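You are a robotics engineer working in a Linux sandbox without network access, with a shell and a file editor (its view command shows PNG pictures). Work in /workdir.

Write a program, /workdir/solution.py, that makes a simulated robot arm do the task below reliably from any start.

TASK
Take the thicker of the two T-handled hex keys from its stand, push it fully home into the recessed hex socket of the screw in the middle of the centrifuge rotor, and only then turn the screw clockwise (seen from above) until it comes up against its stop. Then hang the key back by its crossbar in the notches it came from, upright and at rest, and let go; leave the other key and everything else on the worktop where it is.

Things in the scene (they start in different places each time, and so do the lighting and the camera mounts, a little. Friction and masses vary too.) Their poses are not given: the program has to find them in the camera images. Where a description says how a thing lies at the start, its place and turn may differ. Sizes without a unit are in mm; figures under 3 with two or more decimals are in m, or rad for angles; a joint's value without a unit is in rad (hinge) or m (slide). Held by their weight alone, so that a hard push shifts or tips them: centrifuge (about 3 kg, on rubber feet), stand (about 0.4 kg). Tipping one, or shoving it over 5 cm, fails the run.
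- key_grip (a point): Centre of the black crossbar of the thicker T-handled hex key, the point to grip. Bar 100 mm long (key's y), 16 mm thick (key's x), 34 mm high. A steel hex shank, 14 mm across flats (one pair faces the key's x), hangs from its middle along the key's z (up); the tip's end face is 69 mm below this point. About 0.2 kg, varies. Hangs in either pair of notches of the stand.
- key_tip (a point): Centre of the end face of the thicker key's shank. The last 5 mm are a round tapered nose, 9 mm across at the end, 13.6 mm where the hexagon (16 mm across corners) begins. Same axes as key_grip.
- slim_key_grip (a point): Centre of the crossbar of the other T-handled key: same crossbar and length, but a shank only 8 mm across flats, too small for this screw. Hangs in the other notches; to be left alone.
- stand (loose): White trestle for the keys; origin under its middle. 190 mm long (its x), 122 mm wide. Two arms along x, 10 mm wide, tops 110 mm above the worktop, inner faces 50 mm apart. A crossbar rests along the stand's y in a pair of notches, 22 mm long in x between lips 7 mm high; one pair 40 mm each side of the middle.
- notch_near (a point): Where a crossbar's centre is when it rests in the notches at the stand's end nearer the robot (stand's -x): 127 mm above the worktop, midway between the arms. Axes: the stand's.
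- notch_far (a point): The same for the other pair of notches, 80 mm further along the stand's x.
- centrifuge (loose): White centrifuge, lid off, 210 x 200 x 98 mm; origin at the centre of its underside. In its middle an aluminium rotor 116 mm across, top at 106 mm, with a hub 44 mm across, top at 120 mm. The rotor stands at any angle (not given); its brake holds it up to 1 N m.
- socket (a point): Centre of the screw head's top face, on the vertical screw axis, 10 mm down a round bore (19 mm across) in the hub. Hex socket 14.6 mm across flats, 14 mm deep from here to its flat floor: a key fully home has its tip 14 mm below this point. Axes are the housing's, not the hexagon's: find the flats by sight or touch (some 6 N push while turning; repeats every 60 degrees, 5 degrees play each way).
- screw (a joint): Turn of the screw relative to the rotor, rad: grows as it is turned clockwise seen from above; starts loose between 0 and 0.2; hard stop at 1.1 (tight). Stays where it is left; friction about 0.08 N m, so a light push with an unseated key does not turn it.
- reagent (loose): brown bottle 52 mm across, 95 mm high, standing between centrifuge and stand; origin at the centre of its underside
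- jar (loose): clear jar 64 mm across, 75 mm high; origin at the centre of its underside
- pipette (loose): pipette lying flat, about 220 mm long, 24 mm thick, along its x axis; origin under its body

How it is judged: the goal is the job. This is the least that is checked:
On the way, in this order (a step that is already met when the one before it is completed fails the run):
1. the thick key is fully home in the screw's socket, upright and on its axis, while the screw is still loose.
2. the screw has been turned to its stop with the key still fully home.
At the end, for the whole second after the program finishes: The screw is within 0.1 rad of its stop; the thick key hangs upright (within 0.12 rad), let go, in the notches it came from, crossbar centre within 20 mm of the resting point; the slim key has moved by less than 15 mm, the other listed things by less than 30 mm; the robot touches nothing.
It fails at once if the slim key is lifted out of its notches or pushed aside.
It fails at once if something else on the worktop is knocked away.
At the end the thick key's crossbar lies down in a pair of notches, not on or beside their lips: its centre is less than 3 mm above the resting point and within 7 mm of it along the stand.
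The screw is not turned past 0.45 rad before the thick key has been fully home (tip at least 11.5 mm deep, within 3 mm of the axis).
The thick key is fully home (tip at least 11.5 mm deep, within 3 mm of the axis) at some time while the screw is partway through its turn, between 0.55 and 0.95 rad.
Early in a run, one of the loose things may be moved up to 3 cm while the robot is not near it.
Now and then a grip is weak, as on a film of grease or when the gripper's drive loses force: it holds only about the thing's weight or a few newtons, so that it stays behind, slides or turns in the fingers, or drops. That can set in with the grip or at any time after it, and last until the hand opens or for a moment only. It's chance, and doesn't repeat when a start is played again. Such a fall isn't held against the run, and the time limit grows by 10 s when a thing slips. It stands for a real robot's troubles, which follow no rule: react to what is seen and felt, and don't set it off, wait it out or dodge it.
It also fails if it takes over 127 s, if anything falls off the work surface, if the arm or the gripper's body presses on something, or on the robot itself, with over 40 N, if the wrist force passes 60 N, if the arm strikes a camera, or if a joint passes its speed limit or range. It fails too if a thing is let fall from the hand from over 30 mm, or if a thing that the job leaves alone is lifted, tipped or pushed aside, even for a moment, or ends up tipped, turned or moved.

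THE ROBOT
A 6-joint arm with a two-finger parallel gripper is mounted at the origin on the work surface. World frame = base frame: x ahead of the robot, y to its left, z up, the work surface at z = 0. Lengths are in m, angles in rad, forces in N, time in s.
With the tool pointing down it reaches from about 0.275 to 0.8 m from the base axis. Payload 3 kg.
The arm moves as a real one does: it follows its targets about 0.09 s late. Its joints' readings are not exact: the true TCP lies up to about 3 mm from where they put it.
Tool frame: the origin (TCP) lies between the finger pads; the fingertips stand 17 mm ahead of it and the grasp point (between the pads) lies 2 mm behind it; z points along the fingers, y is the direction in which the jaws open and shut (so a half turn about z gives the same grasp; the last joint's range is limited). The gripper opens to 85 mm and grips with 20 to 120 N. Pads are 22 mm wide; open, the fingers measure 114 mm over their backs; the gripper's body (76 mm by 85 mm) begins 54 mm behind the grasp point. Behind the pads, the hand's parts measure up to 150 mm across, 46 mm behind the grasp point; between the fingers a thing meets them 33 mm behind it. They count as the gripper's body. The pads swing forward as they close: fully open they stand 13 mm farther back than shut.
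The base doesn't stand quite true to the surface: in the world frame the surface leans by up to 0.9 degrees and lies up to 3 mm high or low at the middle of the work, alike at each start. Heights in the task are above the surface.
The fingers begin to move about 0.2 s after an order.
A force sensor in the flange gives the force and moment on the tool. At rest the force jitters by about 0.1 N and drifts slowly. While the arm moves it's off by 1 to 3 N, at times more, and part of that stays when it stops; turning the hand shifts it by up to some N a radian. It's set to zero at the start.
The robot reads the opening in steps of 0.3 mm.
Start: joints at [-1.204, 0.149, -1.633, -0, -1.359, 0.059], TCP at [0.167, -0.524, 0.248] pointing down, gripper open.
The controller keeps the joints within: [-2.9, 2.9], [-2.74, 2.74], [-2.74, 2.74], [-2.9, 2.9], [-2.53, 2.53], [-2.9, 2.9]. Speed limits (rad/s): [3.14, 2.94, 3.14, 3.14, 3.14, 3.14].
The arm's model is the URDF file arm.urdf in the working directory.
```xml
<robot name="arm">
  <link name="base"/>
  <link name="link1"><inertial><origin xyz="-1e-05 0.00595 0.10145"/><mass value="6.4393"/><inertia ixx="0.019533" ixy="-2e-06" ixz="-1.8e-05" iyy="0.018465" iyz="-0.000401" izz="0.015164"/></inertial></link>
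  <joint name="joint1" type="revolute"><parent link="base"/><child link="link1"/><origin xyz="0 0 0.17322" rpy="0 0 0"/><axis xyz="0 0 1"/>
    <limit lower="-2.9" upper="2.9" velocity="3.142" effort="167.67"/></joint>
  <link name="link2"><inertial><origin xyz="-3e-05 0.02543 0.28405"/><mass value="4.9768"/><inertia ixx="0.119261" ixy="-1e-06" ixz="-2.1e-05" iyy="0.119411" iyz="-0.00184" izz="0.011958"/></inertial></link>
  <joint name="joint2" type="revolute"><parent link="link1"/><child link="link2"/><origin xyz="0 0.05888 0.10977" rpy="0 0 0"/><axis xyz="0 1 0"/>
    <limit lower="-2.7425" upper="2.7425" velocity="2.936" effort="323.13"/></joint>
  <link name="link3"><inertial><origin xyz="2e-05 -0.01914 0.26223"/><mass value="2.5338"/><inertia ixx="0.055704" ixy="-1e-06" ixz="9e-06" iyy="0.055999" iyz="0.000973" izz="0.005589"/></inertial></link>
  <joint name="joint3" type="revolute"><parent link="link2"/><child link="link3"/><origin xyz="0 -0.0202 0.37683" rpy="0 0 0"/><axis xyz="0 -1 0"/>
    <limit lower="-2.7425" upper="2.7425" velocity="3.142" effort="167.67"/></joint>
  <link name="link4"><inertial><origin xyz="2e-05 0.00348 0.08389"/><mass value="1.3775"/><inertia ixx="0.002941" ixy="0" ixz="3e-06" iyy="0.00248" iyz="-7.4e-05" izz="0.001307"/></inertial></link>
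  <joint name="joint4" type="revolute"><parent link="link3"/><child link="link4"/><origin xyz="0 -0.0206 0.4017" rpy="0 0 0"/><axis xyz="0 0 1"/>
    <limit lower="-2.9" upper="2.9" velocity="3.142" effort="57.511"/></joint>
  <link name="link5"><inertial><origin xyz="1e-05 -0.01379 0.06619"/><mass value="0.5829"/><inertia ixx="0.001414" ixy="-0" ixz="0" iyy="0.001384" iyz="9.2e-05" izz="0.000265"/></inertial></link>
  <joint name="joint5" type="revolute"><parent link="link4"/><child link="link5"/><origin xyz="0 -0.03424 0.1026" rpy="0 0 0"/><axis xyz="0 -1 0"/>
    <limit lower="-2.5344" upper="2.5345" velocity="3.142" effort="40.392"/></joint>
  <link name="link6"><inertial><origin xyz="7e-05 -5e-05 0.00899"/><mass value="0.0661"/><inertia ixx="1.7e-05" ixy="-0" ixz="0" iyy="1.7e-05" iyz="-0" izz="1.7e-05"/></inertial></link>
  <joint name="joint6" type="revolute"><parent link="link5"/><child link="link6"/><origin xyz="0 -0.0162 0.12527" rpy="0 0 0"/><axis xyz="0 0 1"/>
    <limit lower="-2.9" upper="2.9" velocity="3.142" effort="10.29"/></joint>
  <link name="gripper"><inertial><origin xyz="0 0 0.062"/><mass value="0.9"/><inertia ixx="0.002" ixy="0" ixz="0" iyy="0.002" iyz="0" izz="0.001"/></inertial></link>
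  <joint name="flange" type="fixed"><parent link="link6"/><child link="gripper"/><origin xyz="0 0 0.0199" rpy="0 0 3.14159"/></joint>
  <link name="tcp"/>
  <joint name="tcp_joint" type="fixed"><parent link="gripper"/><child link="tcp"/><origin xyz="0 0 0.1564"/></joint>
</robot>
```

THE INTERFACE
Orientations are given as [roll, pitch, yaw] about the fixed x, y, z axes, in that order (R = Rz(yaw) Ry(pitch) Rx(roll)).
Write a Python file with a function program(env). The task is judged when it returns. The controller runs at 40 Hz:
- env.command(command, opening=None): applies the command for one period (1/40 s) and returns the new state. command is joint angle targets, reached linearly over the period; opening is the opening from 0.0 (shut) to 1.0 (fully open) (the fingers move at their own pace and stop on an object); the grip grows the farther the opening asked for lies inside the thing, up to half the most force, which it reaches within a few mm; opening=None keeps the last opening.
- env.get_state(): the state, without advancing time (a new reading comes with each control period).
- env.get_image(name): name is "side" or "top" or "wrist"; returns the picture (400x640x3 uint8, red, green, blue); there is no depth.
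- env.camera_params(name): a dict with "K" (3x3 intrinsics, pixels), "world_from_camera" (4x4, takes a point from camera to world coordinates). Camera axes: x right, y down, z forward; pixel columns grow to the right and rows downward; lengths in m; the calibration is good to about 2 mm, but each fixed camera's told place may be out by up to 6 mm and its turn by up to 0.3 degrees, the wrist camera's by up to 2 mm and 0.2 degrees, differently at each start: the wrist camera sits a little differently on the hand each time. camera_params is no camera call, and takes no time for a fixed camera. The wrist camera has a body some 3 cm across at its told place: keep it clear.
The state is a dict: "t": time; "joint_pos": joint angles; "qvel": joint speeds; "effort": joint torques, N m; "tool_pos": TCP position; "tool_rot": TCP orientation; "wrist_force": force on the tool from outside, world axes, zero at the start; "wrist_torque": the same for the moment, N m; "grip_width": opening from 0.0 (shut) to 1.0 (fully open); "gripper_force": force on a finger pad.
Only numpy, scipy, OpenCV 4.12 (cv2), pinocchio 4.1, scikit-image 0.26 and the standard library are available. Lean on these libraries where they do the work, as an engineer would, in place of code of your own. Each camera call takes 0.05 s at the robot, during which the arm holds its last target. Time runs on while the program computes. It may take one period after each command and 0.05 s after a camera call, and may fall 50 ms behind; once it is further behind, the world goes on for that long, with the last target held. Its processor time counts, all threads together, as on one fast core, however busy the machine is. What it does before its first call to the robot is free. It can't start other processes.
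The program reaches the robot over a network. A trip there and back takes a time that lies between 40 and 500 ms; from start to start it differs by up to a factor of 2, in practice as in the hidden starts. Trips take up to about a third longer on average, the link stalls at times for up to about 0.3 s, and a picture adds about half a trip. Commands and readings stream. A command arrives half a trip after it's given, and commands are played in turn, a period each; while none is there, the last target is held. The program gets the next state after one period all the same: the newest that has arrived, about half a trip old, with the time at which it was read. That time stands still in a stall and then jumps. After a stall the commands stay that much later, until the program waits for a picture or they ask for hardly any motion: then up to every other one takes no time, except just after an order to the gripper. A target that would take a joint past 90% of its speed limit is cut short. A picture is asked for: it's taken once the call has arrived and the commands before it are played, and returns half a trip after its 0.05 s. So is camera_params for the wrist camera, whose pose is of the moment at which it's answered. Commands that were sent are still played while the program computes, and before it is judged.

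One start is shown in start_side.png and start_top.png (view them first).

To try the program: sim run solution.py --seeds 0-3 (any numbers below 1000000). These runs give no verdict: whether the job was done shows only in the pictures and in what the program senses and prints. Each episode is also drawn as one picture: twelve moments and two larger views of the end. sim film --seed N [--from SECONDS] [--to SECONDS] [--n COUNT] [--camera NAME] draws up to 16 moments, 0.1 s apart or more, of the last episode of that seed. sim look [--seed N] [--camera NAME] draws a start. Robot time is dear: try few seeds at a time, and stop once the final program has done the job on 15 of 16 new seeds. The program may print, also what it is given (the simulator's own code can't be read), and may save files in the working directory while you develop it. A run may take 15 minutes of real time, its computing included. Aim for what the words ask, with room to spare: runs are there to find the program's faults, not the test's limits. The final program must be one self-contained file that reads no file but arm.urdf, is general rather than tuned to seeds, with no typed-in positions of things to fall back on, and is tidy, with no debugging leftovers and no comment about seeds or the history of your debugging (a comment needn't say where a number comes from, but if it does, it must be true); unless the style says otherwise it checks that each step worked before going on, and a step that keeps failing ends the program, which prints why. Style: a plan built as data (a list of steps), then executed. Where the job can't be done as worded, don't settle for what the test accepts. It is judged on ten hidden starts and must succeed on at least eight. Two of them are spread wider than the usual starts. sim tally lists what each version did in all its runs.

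View /workdir/start_side.png

View /workdir/start_top.png

```bash
cd /workdir; ls -la; sim --help; sim run --help; sim look --help; sim film --help; nproc; python -V
```

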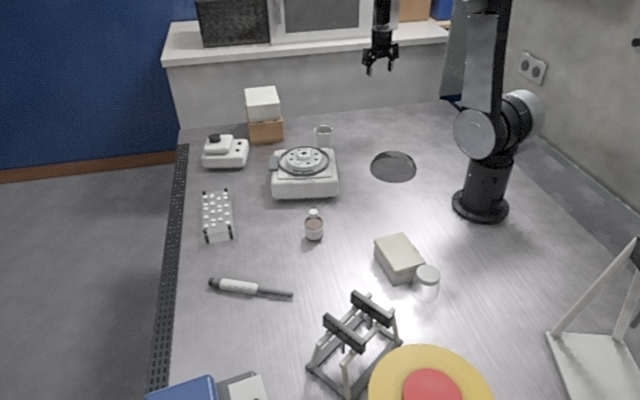

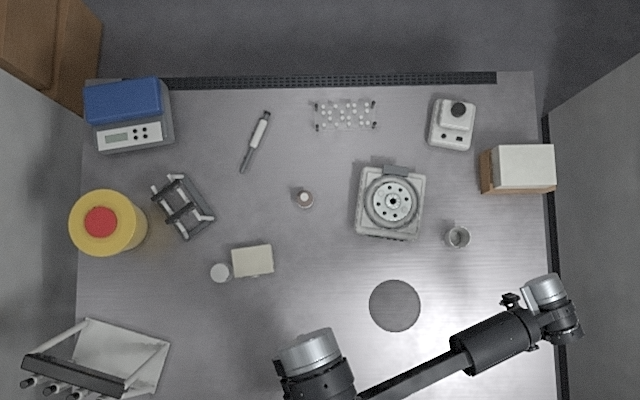

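```text
total 708
drwxr-xr-x  3 agent agent   4096 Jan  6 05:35 .
drwxr-xr-x 23 root  root    4096 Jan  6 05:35 ..
-rw-r--r--  1 agent agent   3056 Jan  1  1970 arm.urdf
drwxr-xr-x  2 agent agent   4096 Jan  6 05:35 pics
-rw-r--r--  1 agent agent 340226 Jan  1  1970 start_side.png
-rw-r--r--  1 agent agent 362435 Jan  1  1970 start_top.png
usage: sim [-h] {run,look,film,tally} ...

positional arguments:
  {run,look,film,tally}

options:
  -h, --help            show this help message and exit
usage: sim run [-h] [--seeds SEEDS] [--film] program

positional arguments:
  program

options:
  -h, --help     show this help message and exit
  --seeds SEEDS
  --film
usage: sim look [-h] [--seed SEED] [--camera CAMERA]

options:
  -h, --help       show this help message and exit
  --seed SEED
  --camera CAMERA
usage: sim film [-h] [--seed SEED] [--from START] [--to STOP] [--n N]
                [--camera CAMERA]

options:
  -h, --help       show this help message and exit
  --seed SEED
  --from START
  --to STOP
  --n N
  --camera CAMERA
4
Python 3.13.15
```

```bash
cd /workdir; for s in 0 1 2 3 4 5 6 7; do sim look --seed $s --camera top; done; sim look --seed 0 --camera wrist; sim look --seed 1; ls pics; sim tally
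```

```text
picture: /workdir/pics/look_1.png
picture: /workdir/pics/look_2.png
picture: /workdir/pics/look_3.png
picture: /workdir/pics/look_4.png
picture: /workdir/pics/look_5.png
picture: /workdir/pics/look_6.png
picture: /workdir/pics/look_7.png
picture: /workdir/pics/look_8.png
picture: /workdir/pics/look_9.png
picture: /workdir/pics/look_10.png
look_1.png
look_10.png
look_2.png
look_3.png
look_4.png
look_5.png
look_6.png
look_7.png
look_8.png
look_9.png
no runs yet
```

```bash
cd /workdir; python -c "
import cv2,numpy as np
im=[cv2.imread(f'pics/look_{i}.png') for i in range(1,11)]
print([i.shape for i in im])
cv2.imwrite('m.png',np.vstack([np.hstack(im[i:i+2]) for i in range(0,8,2)]))"
```

View /workdir/m.png

View /workdir/pics/look_9.png

View /workdir/pics/look_10.png

```text
[(400, 640, 3), (400, 640, 3), (400, 640, 3), (400, 640, 3), (400, 640, 3), (400, 640, 3), (400, 640, 3), (400, 640, 3), (400, 640, 3), (400, 640, 3)]
```

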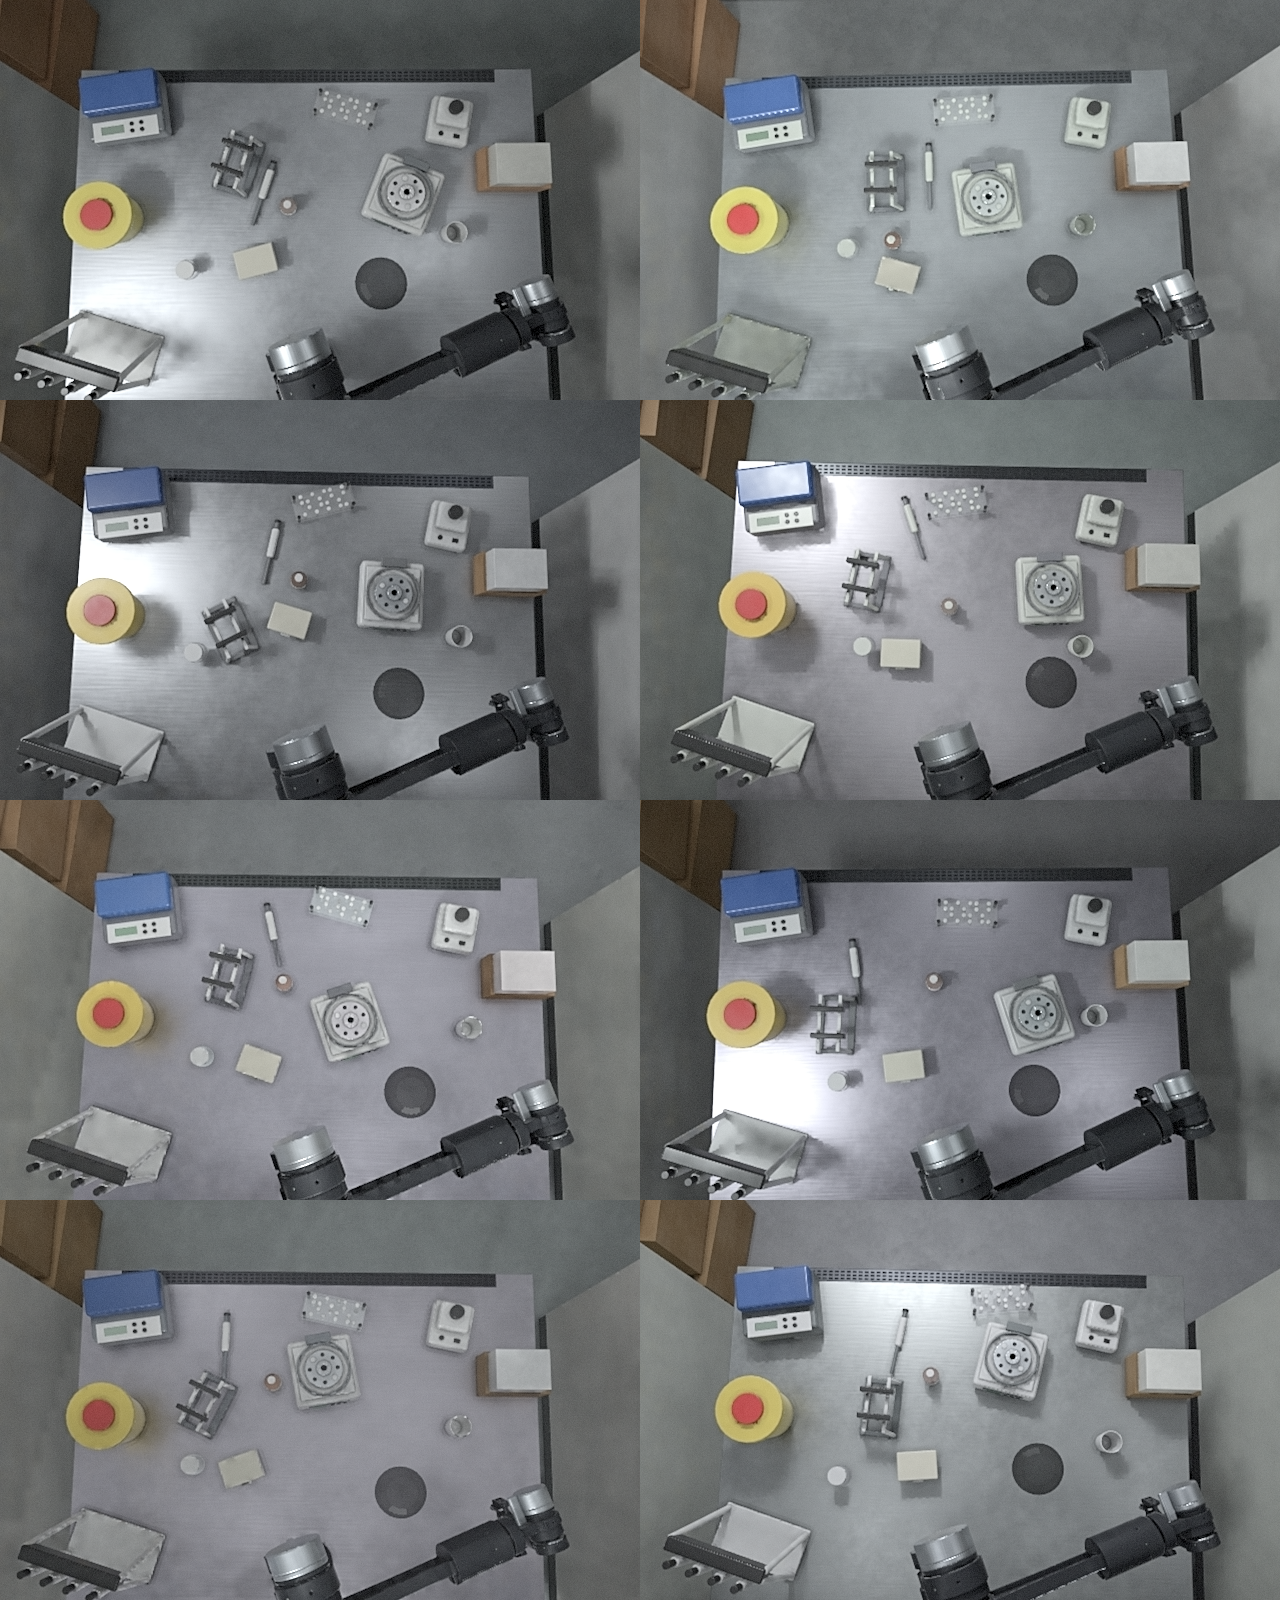

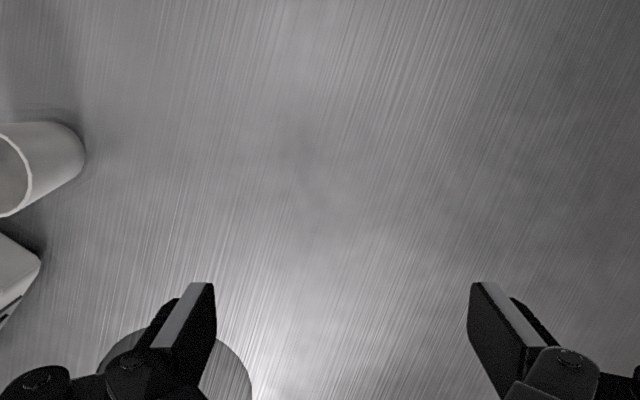

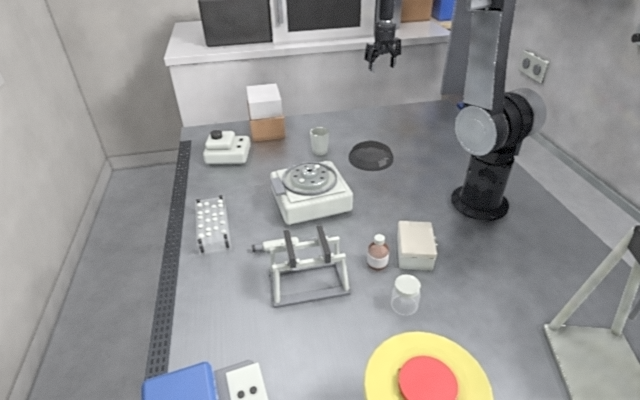

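```bash
cd /workdir; mkdir -p d; cat > p0.py <<'E'
import numpy as np, pickle, time, os
def program(env):
    np.set_printoptions(precision=4,suppress=True)
    s=env.get_state(); print(s)
    D={'s':s}
    for n in ['top','side','wrist']:
        D[n]=(env.get_image(n),env.camera_params(n)); print(n,D[n][1],env.get_state()['t'])
    pickle.dump(D,open('d/p0_%d.pkl'%len(os.listdir('d')),'wb'))
E
time sim run p0.py --seeds 0-1; ls d
```

```text
seed 0: ran (3.44 s)
  peaks (forces smoothed over 0.04 s; joint_speed as a share of its limit): {'wrist_N': 0.03, 'joint_speed': 0.0}
  printed:
    {'t': 0.0, 'joint_pos': array([-1.2041,  0.1496, -1.6335,  0.0001, -1.3595,  0.0589]), 'qvel': array([ 0.0014, -0.0009, -0.0023, -0.0012, -0.0027, -0.    ]), 'effort': array([ -0.1345, -34.1517,  20.2317,  -0.7042,   0.0198,   0.0018]), 'tool_pos': array([ 0.1666, -0.5239,  0.2478]), 'tool_rot': array([-3.1416,  0.001 , -1.263 ]), 'wrist_force': array([0., 0., 0.]), 'wrist_torque': array([-0.    , -0.0005,  0.0003]), 'gripper_force': 0.0, 'grip_width': 1.0005737704918034}
    top {'K': array([[504.8129,   0.    , 313.1613],
           [  0.    , 504.8129, 199.0315],
           [  0.    ,   0.    ,   1.    ]]), 'world_from_camera': array([[-0.0073, -0.9934,  0.1147,  0.3301],
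           [-0.9999,  0.0085,  0.0099, -0.0362],
           [-0.0109, -0.1146, -0.9934,  1.6181],
           [ 0.    ,  0.    ,  0.    ,  1.    ]])} 0.4
    side {'K': array([[411.6975,   0.    , 318.8421],
           [  0.    , 411.6975, 197.5519],
           [  0.    ,   0.    ,   1.    ]]), 'world_from_camera': array([[-0.9861,  0.0845, -0.1433,  0.6713],
           [ 0.1651,  0.6009, -0.7821,  0.8735],
           [ 0.02  , -0.7949, -0.6065,  0.7876],
           [ 0.    ,  0.    ,  0.    ,  1.    ]])} 0.9833
    wrist {'K': array([[430.6978,   0.    , 323.6046],
           [  0.    , 430.6978, 201.4203],
           [  0.    ,   0.    ,   1.    ]]), 'world_from_camera': array([[-0.9527, -0.2902, -0.0899,  0.195 ],
           [-0.3038,  0.9089,  0.2855, -0.5947],
           [-0.0011,  0.2993, -0.9541,  0.3728],
           [ 0.    ,  0.    ,  0.    ,  1.    ]])} 1.9333
seed 1: ran (3.37 s)
  peaks (forces smoothed over 0.04 s; joint_speed as a share of its limit): {'wrist_N': 0.03, 'joint_speed': 0.0}
  printed:
    {'t': 0.0, 'joint_pos': array([-1.2041,  0.1496, -1.6335,  0.0001, -1.3595,  0.0589]), 'qvel': array([-0.0005,  0.0005, -0.0019, -0.0002,  0.0025,  0.0023]), 'effort': array([ -0.1336, -34.1574,  20.2338,  -0.7035,   0.0246,   0.0041]), 'tool_pos': array([ 0.1666, -0.5239,  0.2478]), 'tool_rot': array([-3.1416,  0.0011, -1.263 ]), 'wrist_force': array([0., 0., 0.]), 'wrist_torque': array([0.0061, 0.0041, 0.0023]), 'gripper_force': 0.0, 'grip_width': 1.0005737704918034}
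    top {'K': array([[504.8129,   0.    , 313.1613],
           [  0.    , 504.8129, 199.0315],
           [  0.    ,   0.    ,   1.    ]]), 'world_from_camera': array([[-0.0201, -0.9924,  0.1213,  0.3127],
           [-0.9997,  0.0219,  0.0136, -0.0259],
           [-0.0162, -0.121 , -0.9925,  1.6393],
           [ 0.    ,  0.    ,  0.    ,  1.    ]])} 0.375
    side {'K': array([[411.6975,   0.    , 318.8421],
           [  0.    , 411.6975, 197.5519],
           [  0.    ,   0.    ,   1.    ]]), 'world_from_camera': array([[-0.9807,  0.1309, -0.1454,  0.6708],
           [ 0.1951,  0.5987, -0.7768,  0.8877],
           [-0.0146, -0.7902, -0.6127,  0.8021],
           [ 0.    ,  0.    ,  0.    ,  1.    ]])} 0.9167
    wrist {'K': array([[430.6978,   0.    , 323.6046],
           [  0.    , 430.6978, 201.4203],
           [  0.    ,   0.    ,   1.    ]]), 'world_from_camera': array([[-0.9527, -0.2902, -0.0899,  0.195 ],
           [-0.3038,  0.9089,  0.2855, -0.5947],
           [-0.0011,  0.2993, -0.9541,  0.3728],
           [ 0.    ,  0.    ,  0.    ,  1.    ]])} 1.8833
2 run
p0_0.pkl
p0_1.pkl

real	0m4.615s
user	0m0.030s
sys	0m0.004s
```

```bash
cd /workdir; cat > t0.py <<'E'
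import pickle,cv2,numpy as np
def rectify(img,cam,z,x0,y0,w,h,res):
    K=cam['K'];T=np.linalg.inv(cam['world_from_camera'])
    H=K@T[:3]@np.array([[res,0,x0],[0,res,y0],[0,0,z],[0,0,1]])
    return cv2.warpPerspective(img,H,(w,h),flags=cv2.INTER_CUBIC|cv2.WARP_INVERSE_MAP)
o=[]
for i in range(2):
    D=pickle.load(open(f'd/p0_{i}.pkl','rb'))
    o.append(rectify(*D['top'],0.115,0.25,-0.5,600,1100,0.001))
cv2.imwrite('m.png',np.hstack(o)[...,::-1])
E
python t0.py
```

View /workdir/m.png

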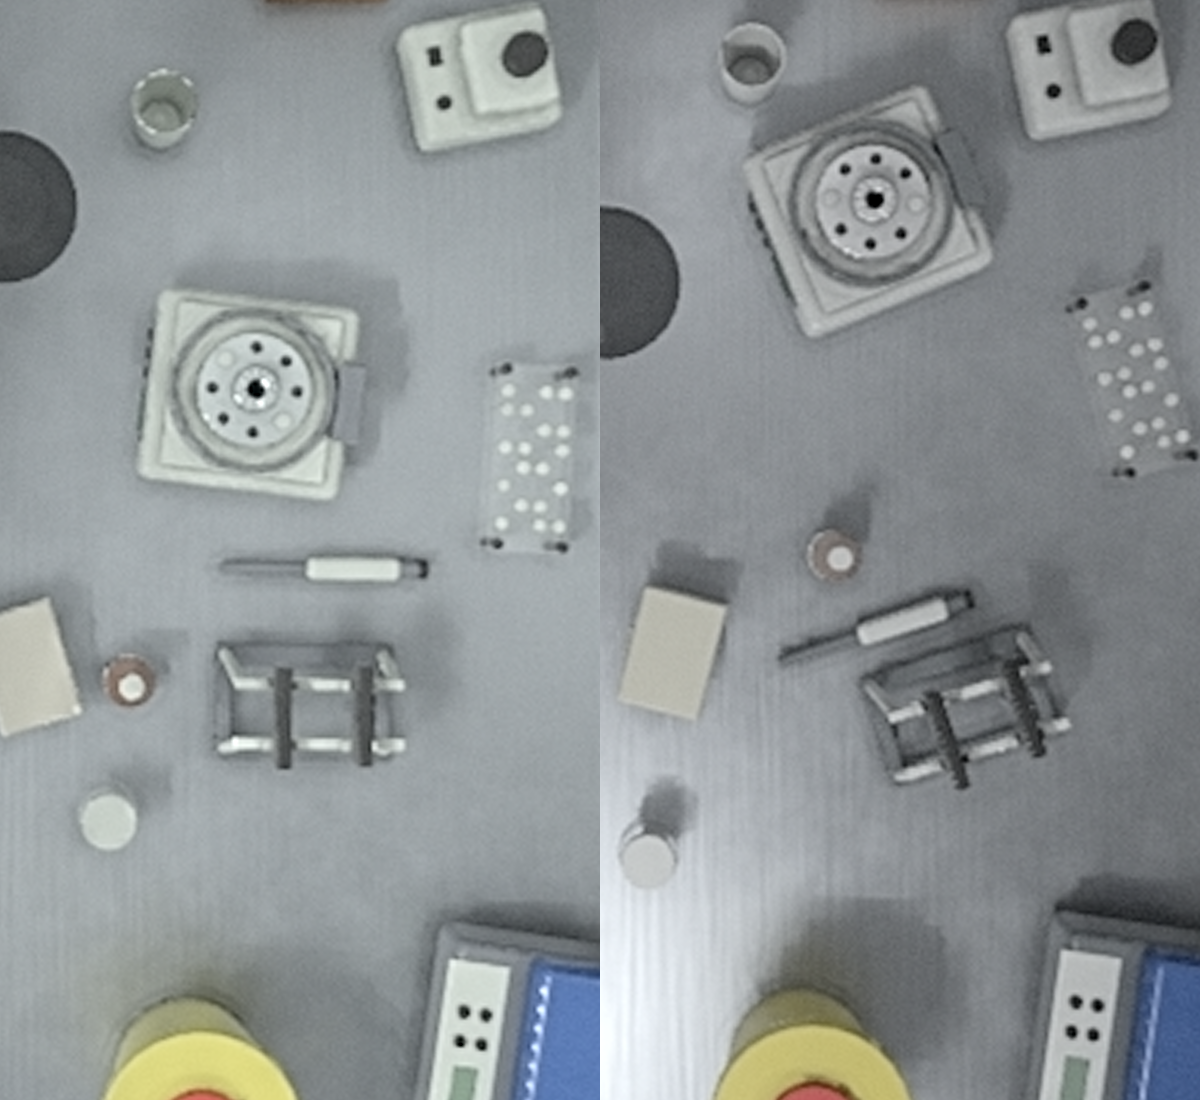

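```bash
cd /workdir; for s in $(seq 8 31); do sim look --seed $s --camera top >/dev/null; done
cat > t1.py <<'E'
import pickle,cv2,numpy as np,time
from t0 import rectify
cam=pickle.load(open('d/p0_0.pkl','rb'))['top'][1]
RES=0.003
def plan(img,cam,z):
    g=np.log(cv2.cvtColor(img,cv2.COLOR_RGB2GRAY).astype(np.float32)+10)
    return rectify(g,cam,z,0.1,-0.7,270,467,RES)
def grid(n):
    a=np.arange(-n,n+1)*RES; return np.meshgrid(a,a)
def rotor(img,cam):
    p=plan(img,cam,0.113); x,y=grid(22); r=np.hypot(x,y)
    t=np.interp(r,[0,.007,.012,.032,.042,.052,.056,.062,.07],[-2,-2,.3,.3,0,.3,.3,-.2,-.1]).astype(np.float32)
    m=cv2.matchTemplate(p,t,cv2.TM_CCOEFF_NORMED)
    _,v,_,l=cv2.minMaxLoc(m); cv2.circle(m,l,15,-1,-1)
    return np.array(l)*RES+22*RES+[.1,-.7],v,m.max()
def stand(img,cam):
    p=plan(img,cam,0.135); x,y=grid(26); best=[]
    for a in np.radians(np.arange(-90,90,6)):
        u=x*np.cos(a)+y*np.sin(a); w=-x*np.sin(a)+y*np.cos(a)
        box=lambda d,h:np.clip((h-abs(d))/RES+.5,0,1)
        bars=box(abs(u)-.04,.009)*box(w,.05); arms=box(abs(w)-.03,.005)*box(u,.075)
        t=(-bars+.6*arms*(1-bars)).astype(np.float32)
        best.append(cv2.matchTemplate(p,t,cv2.TM_CCOEFF_NORMED))
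    best=np.array(best); k,i,j=np.unravel_index(best.argmax(),best.shape); m=best.max(0); v=m.max(); cv2.circle(m,(int(j),int(i)),35,-1,-1)
    return np.array([j,i])*RES+26*RES+[.1,-.7],-90+6*k,v,m.max()
np.set_printoptions(precision=3,suppress=True)
for i in list(range(1,9))+list(range(11,35)):
    im=cv2.imread(f'pics/look_{i}.png')[...,::-1].copy(); t=time.time()
    a=rotor(im,cam);b=stand(im,cam)
    print(i,a[0],np.array(a[1:]),b[0],np.array(b[1:]),round(time.time()-t,2))
E
python t1.py
```

```text
1 [ 0.517 -0.289] [0.656 0.431] [0.631 0.233] [-18.      0.623   0.387] 0.09
2 [ 0.505 -0.112] [0.634 0.433] [0.571 0.212] [0.    0.756 0.379] 0.08
3 [ 0.514 -0.25 ] [0.536 0.386] [0.418 0.26 ] [24.     0.661  0.372] 0.08
4 [ 0.529 -0.31 ] [0.593 0.387] [0.574 0.275] [-12.      0.562   0.441] 0.08
5 [ 0.433 -0.115] [0.608 0.371] [0.589 0.263] [-18.      0.634   0.389] 0.07
6 [ 0.454 -0.259] [0.54  0.408] [0.436 0.371] [0.    0.488 0.383] 0.07
7 [ 0.595 -0.037] [0.545 0.491] [0.496 0.335] [-30.      0.626   0.439] 0.07
8 [ 0.628 -0.19 ] [0.672 0.506] [0.49  0.227] [-6.     0.583  0.445] 0.08
11 [ 0.499 -0.16 ] [0.593 0.488] [0.52  0.245] [-42.      0.72    0.367] 0.07
12 [ 0.463 -0.28 ] [0.637 0.441] [0.472 0.359] [6.    0.634 0.394] 0.07
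13 [ 0.481 -0.235] [0.626 0.419] [0.571 0.203] [0.    0.679 0.425] 0.07
14 [ 0.448 -0.238] [0.572 0.491] [0.481 0.179] [-12.      0.696   0.391] 0.08
15 [ 0.46  -0.202] [0.676 0.368] [0.472 0.365] [42.     0.703  0.392] 0.07
16 [ 0.595 -0.106] [0.531 0.408] [0.514 0.284] [-48.      0.539   0.433] 0.07
17 [ 0.547 -0.202] [0.662 0.459] [0.493 0.152] [12.    0.66  0.45] 0.07
18 [ 0.658 -0.112] [0.622 0.377] [0.451 0.29 ] [18.     0.696  0.466] 0.07
19 [ 0.547 -0.184] [0.635 0.451] [0.496 0.281] [-6.     0.755  0.381] 0.07
20 [ 0.475 -0.301] [0.554 0.371] [0.595 0.182] [0.    0.654 0.395] 0.07
21 [ 0.517 -0.202] [0.614 0.421] [0.43  0.389] [-18.      0.669   0.421] 0.07
22 [ 0.556 -0.217] [0.691 0.43 ] [0.4   0.305] [30.     0.719  0.434] 0.08
23 [ 0.583 -0.283] [0.525 0.415] [0.523 0.179] [-42.      0.67    0.389] 0.08
24 [ 0.463 -0.133] [0.556 0.34 ] [0.631 0.203] [-54.      0.531   0.448] 0.08
25 [ 0.508 -0.208] [0.575 0.556] [0.523 0.374] [42.     0.649  0.466] 0.07
26 [ 0.511 -0.193] [0.679 0.397] [0.484 0.305] [-18.      0.671   0.372] 0.07
27 [ 0.484 -0.283] [0.538 0.407] [0.61  0.278] [6.    0.522 0.417] 0.08
28 [ 0.583 -0.28 ] [0.589 0.342] [0.553 0.266] [-6.     0.643  0.379] 0.08
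29 [ 0.556 -0.121] [0.566 0.433] [0.508 0.221] [0.    0.716 0.384] 0.07
30 [ 0.568 -0.124] [0.661 0.436] [0.496 0.272] [12.     0.674  0.4  ] 0.08
31 [ 0.544 -0.199] [0.692 0.447] [0.583 0.299] [42.     0.692  0.482] 0.09
32 [ 0.592 -0.088] [0.614 0.368] [0.58  0.188] [-18.      0.583   0.403] 0.08
33 [ 0.427 -0.208] [0.648 0.392] [0.568 0.227] [-24.      0.652   0.381] 0.08
34 [ 0.427 -0.247] [0.64  0.474] [0.421 0.299] [6.    0.655 0.426] 0.08
```

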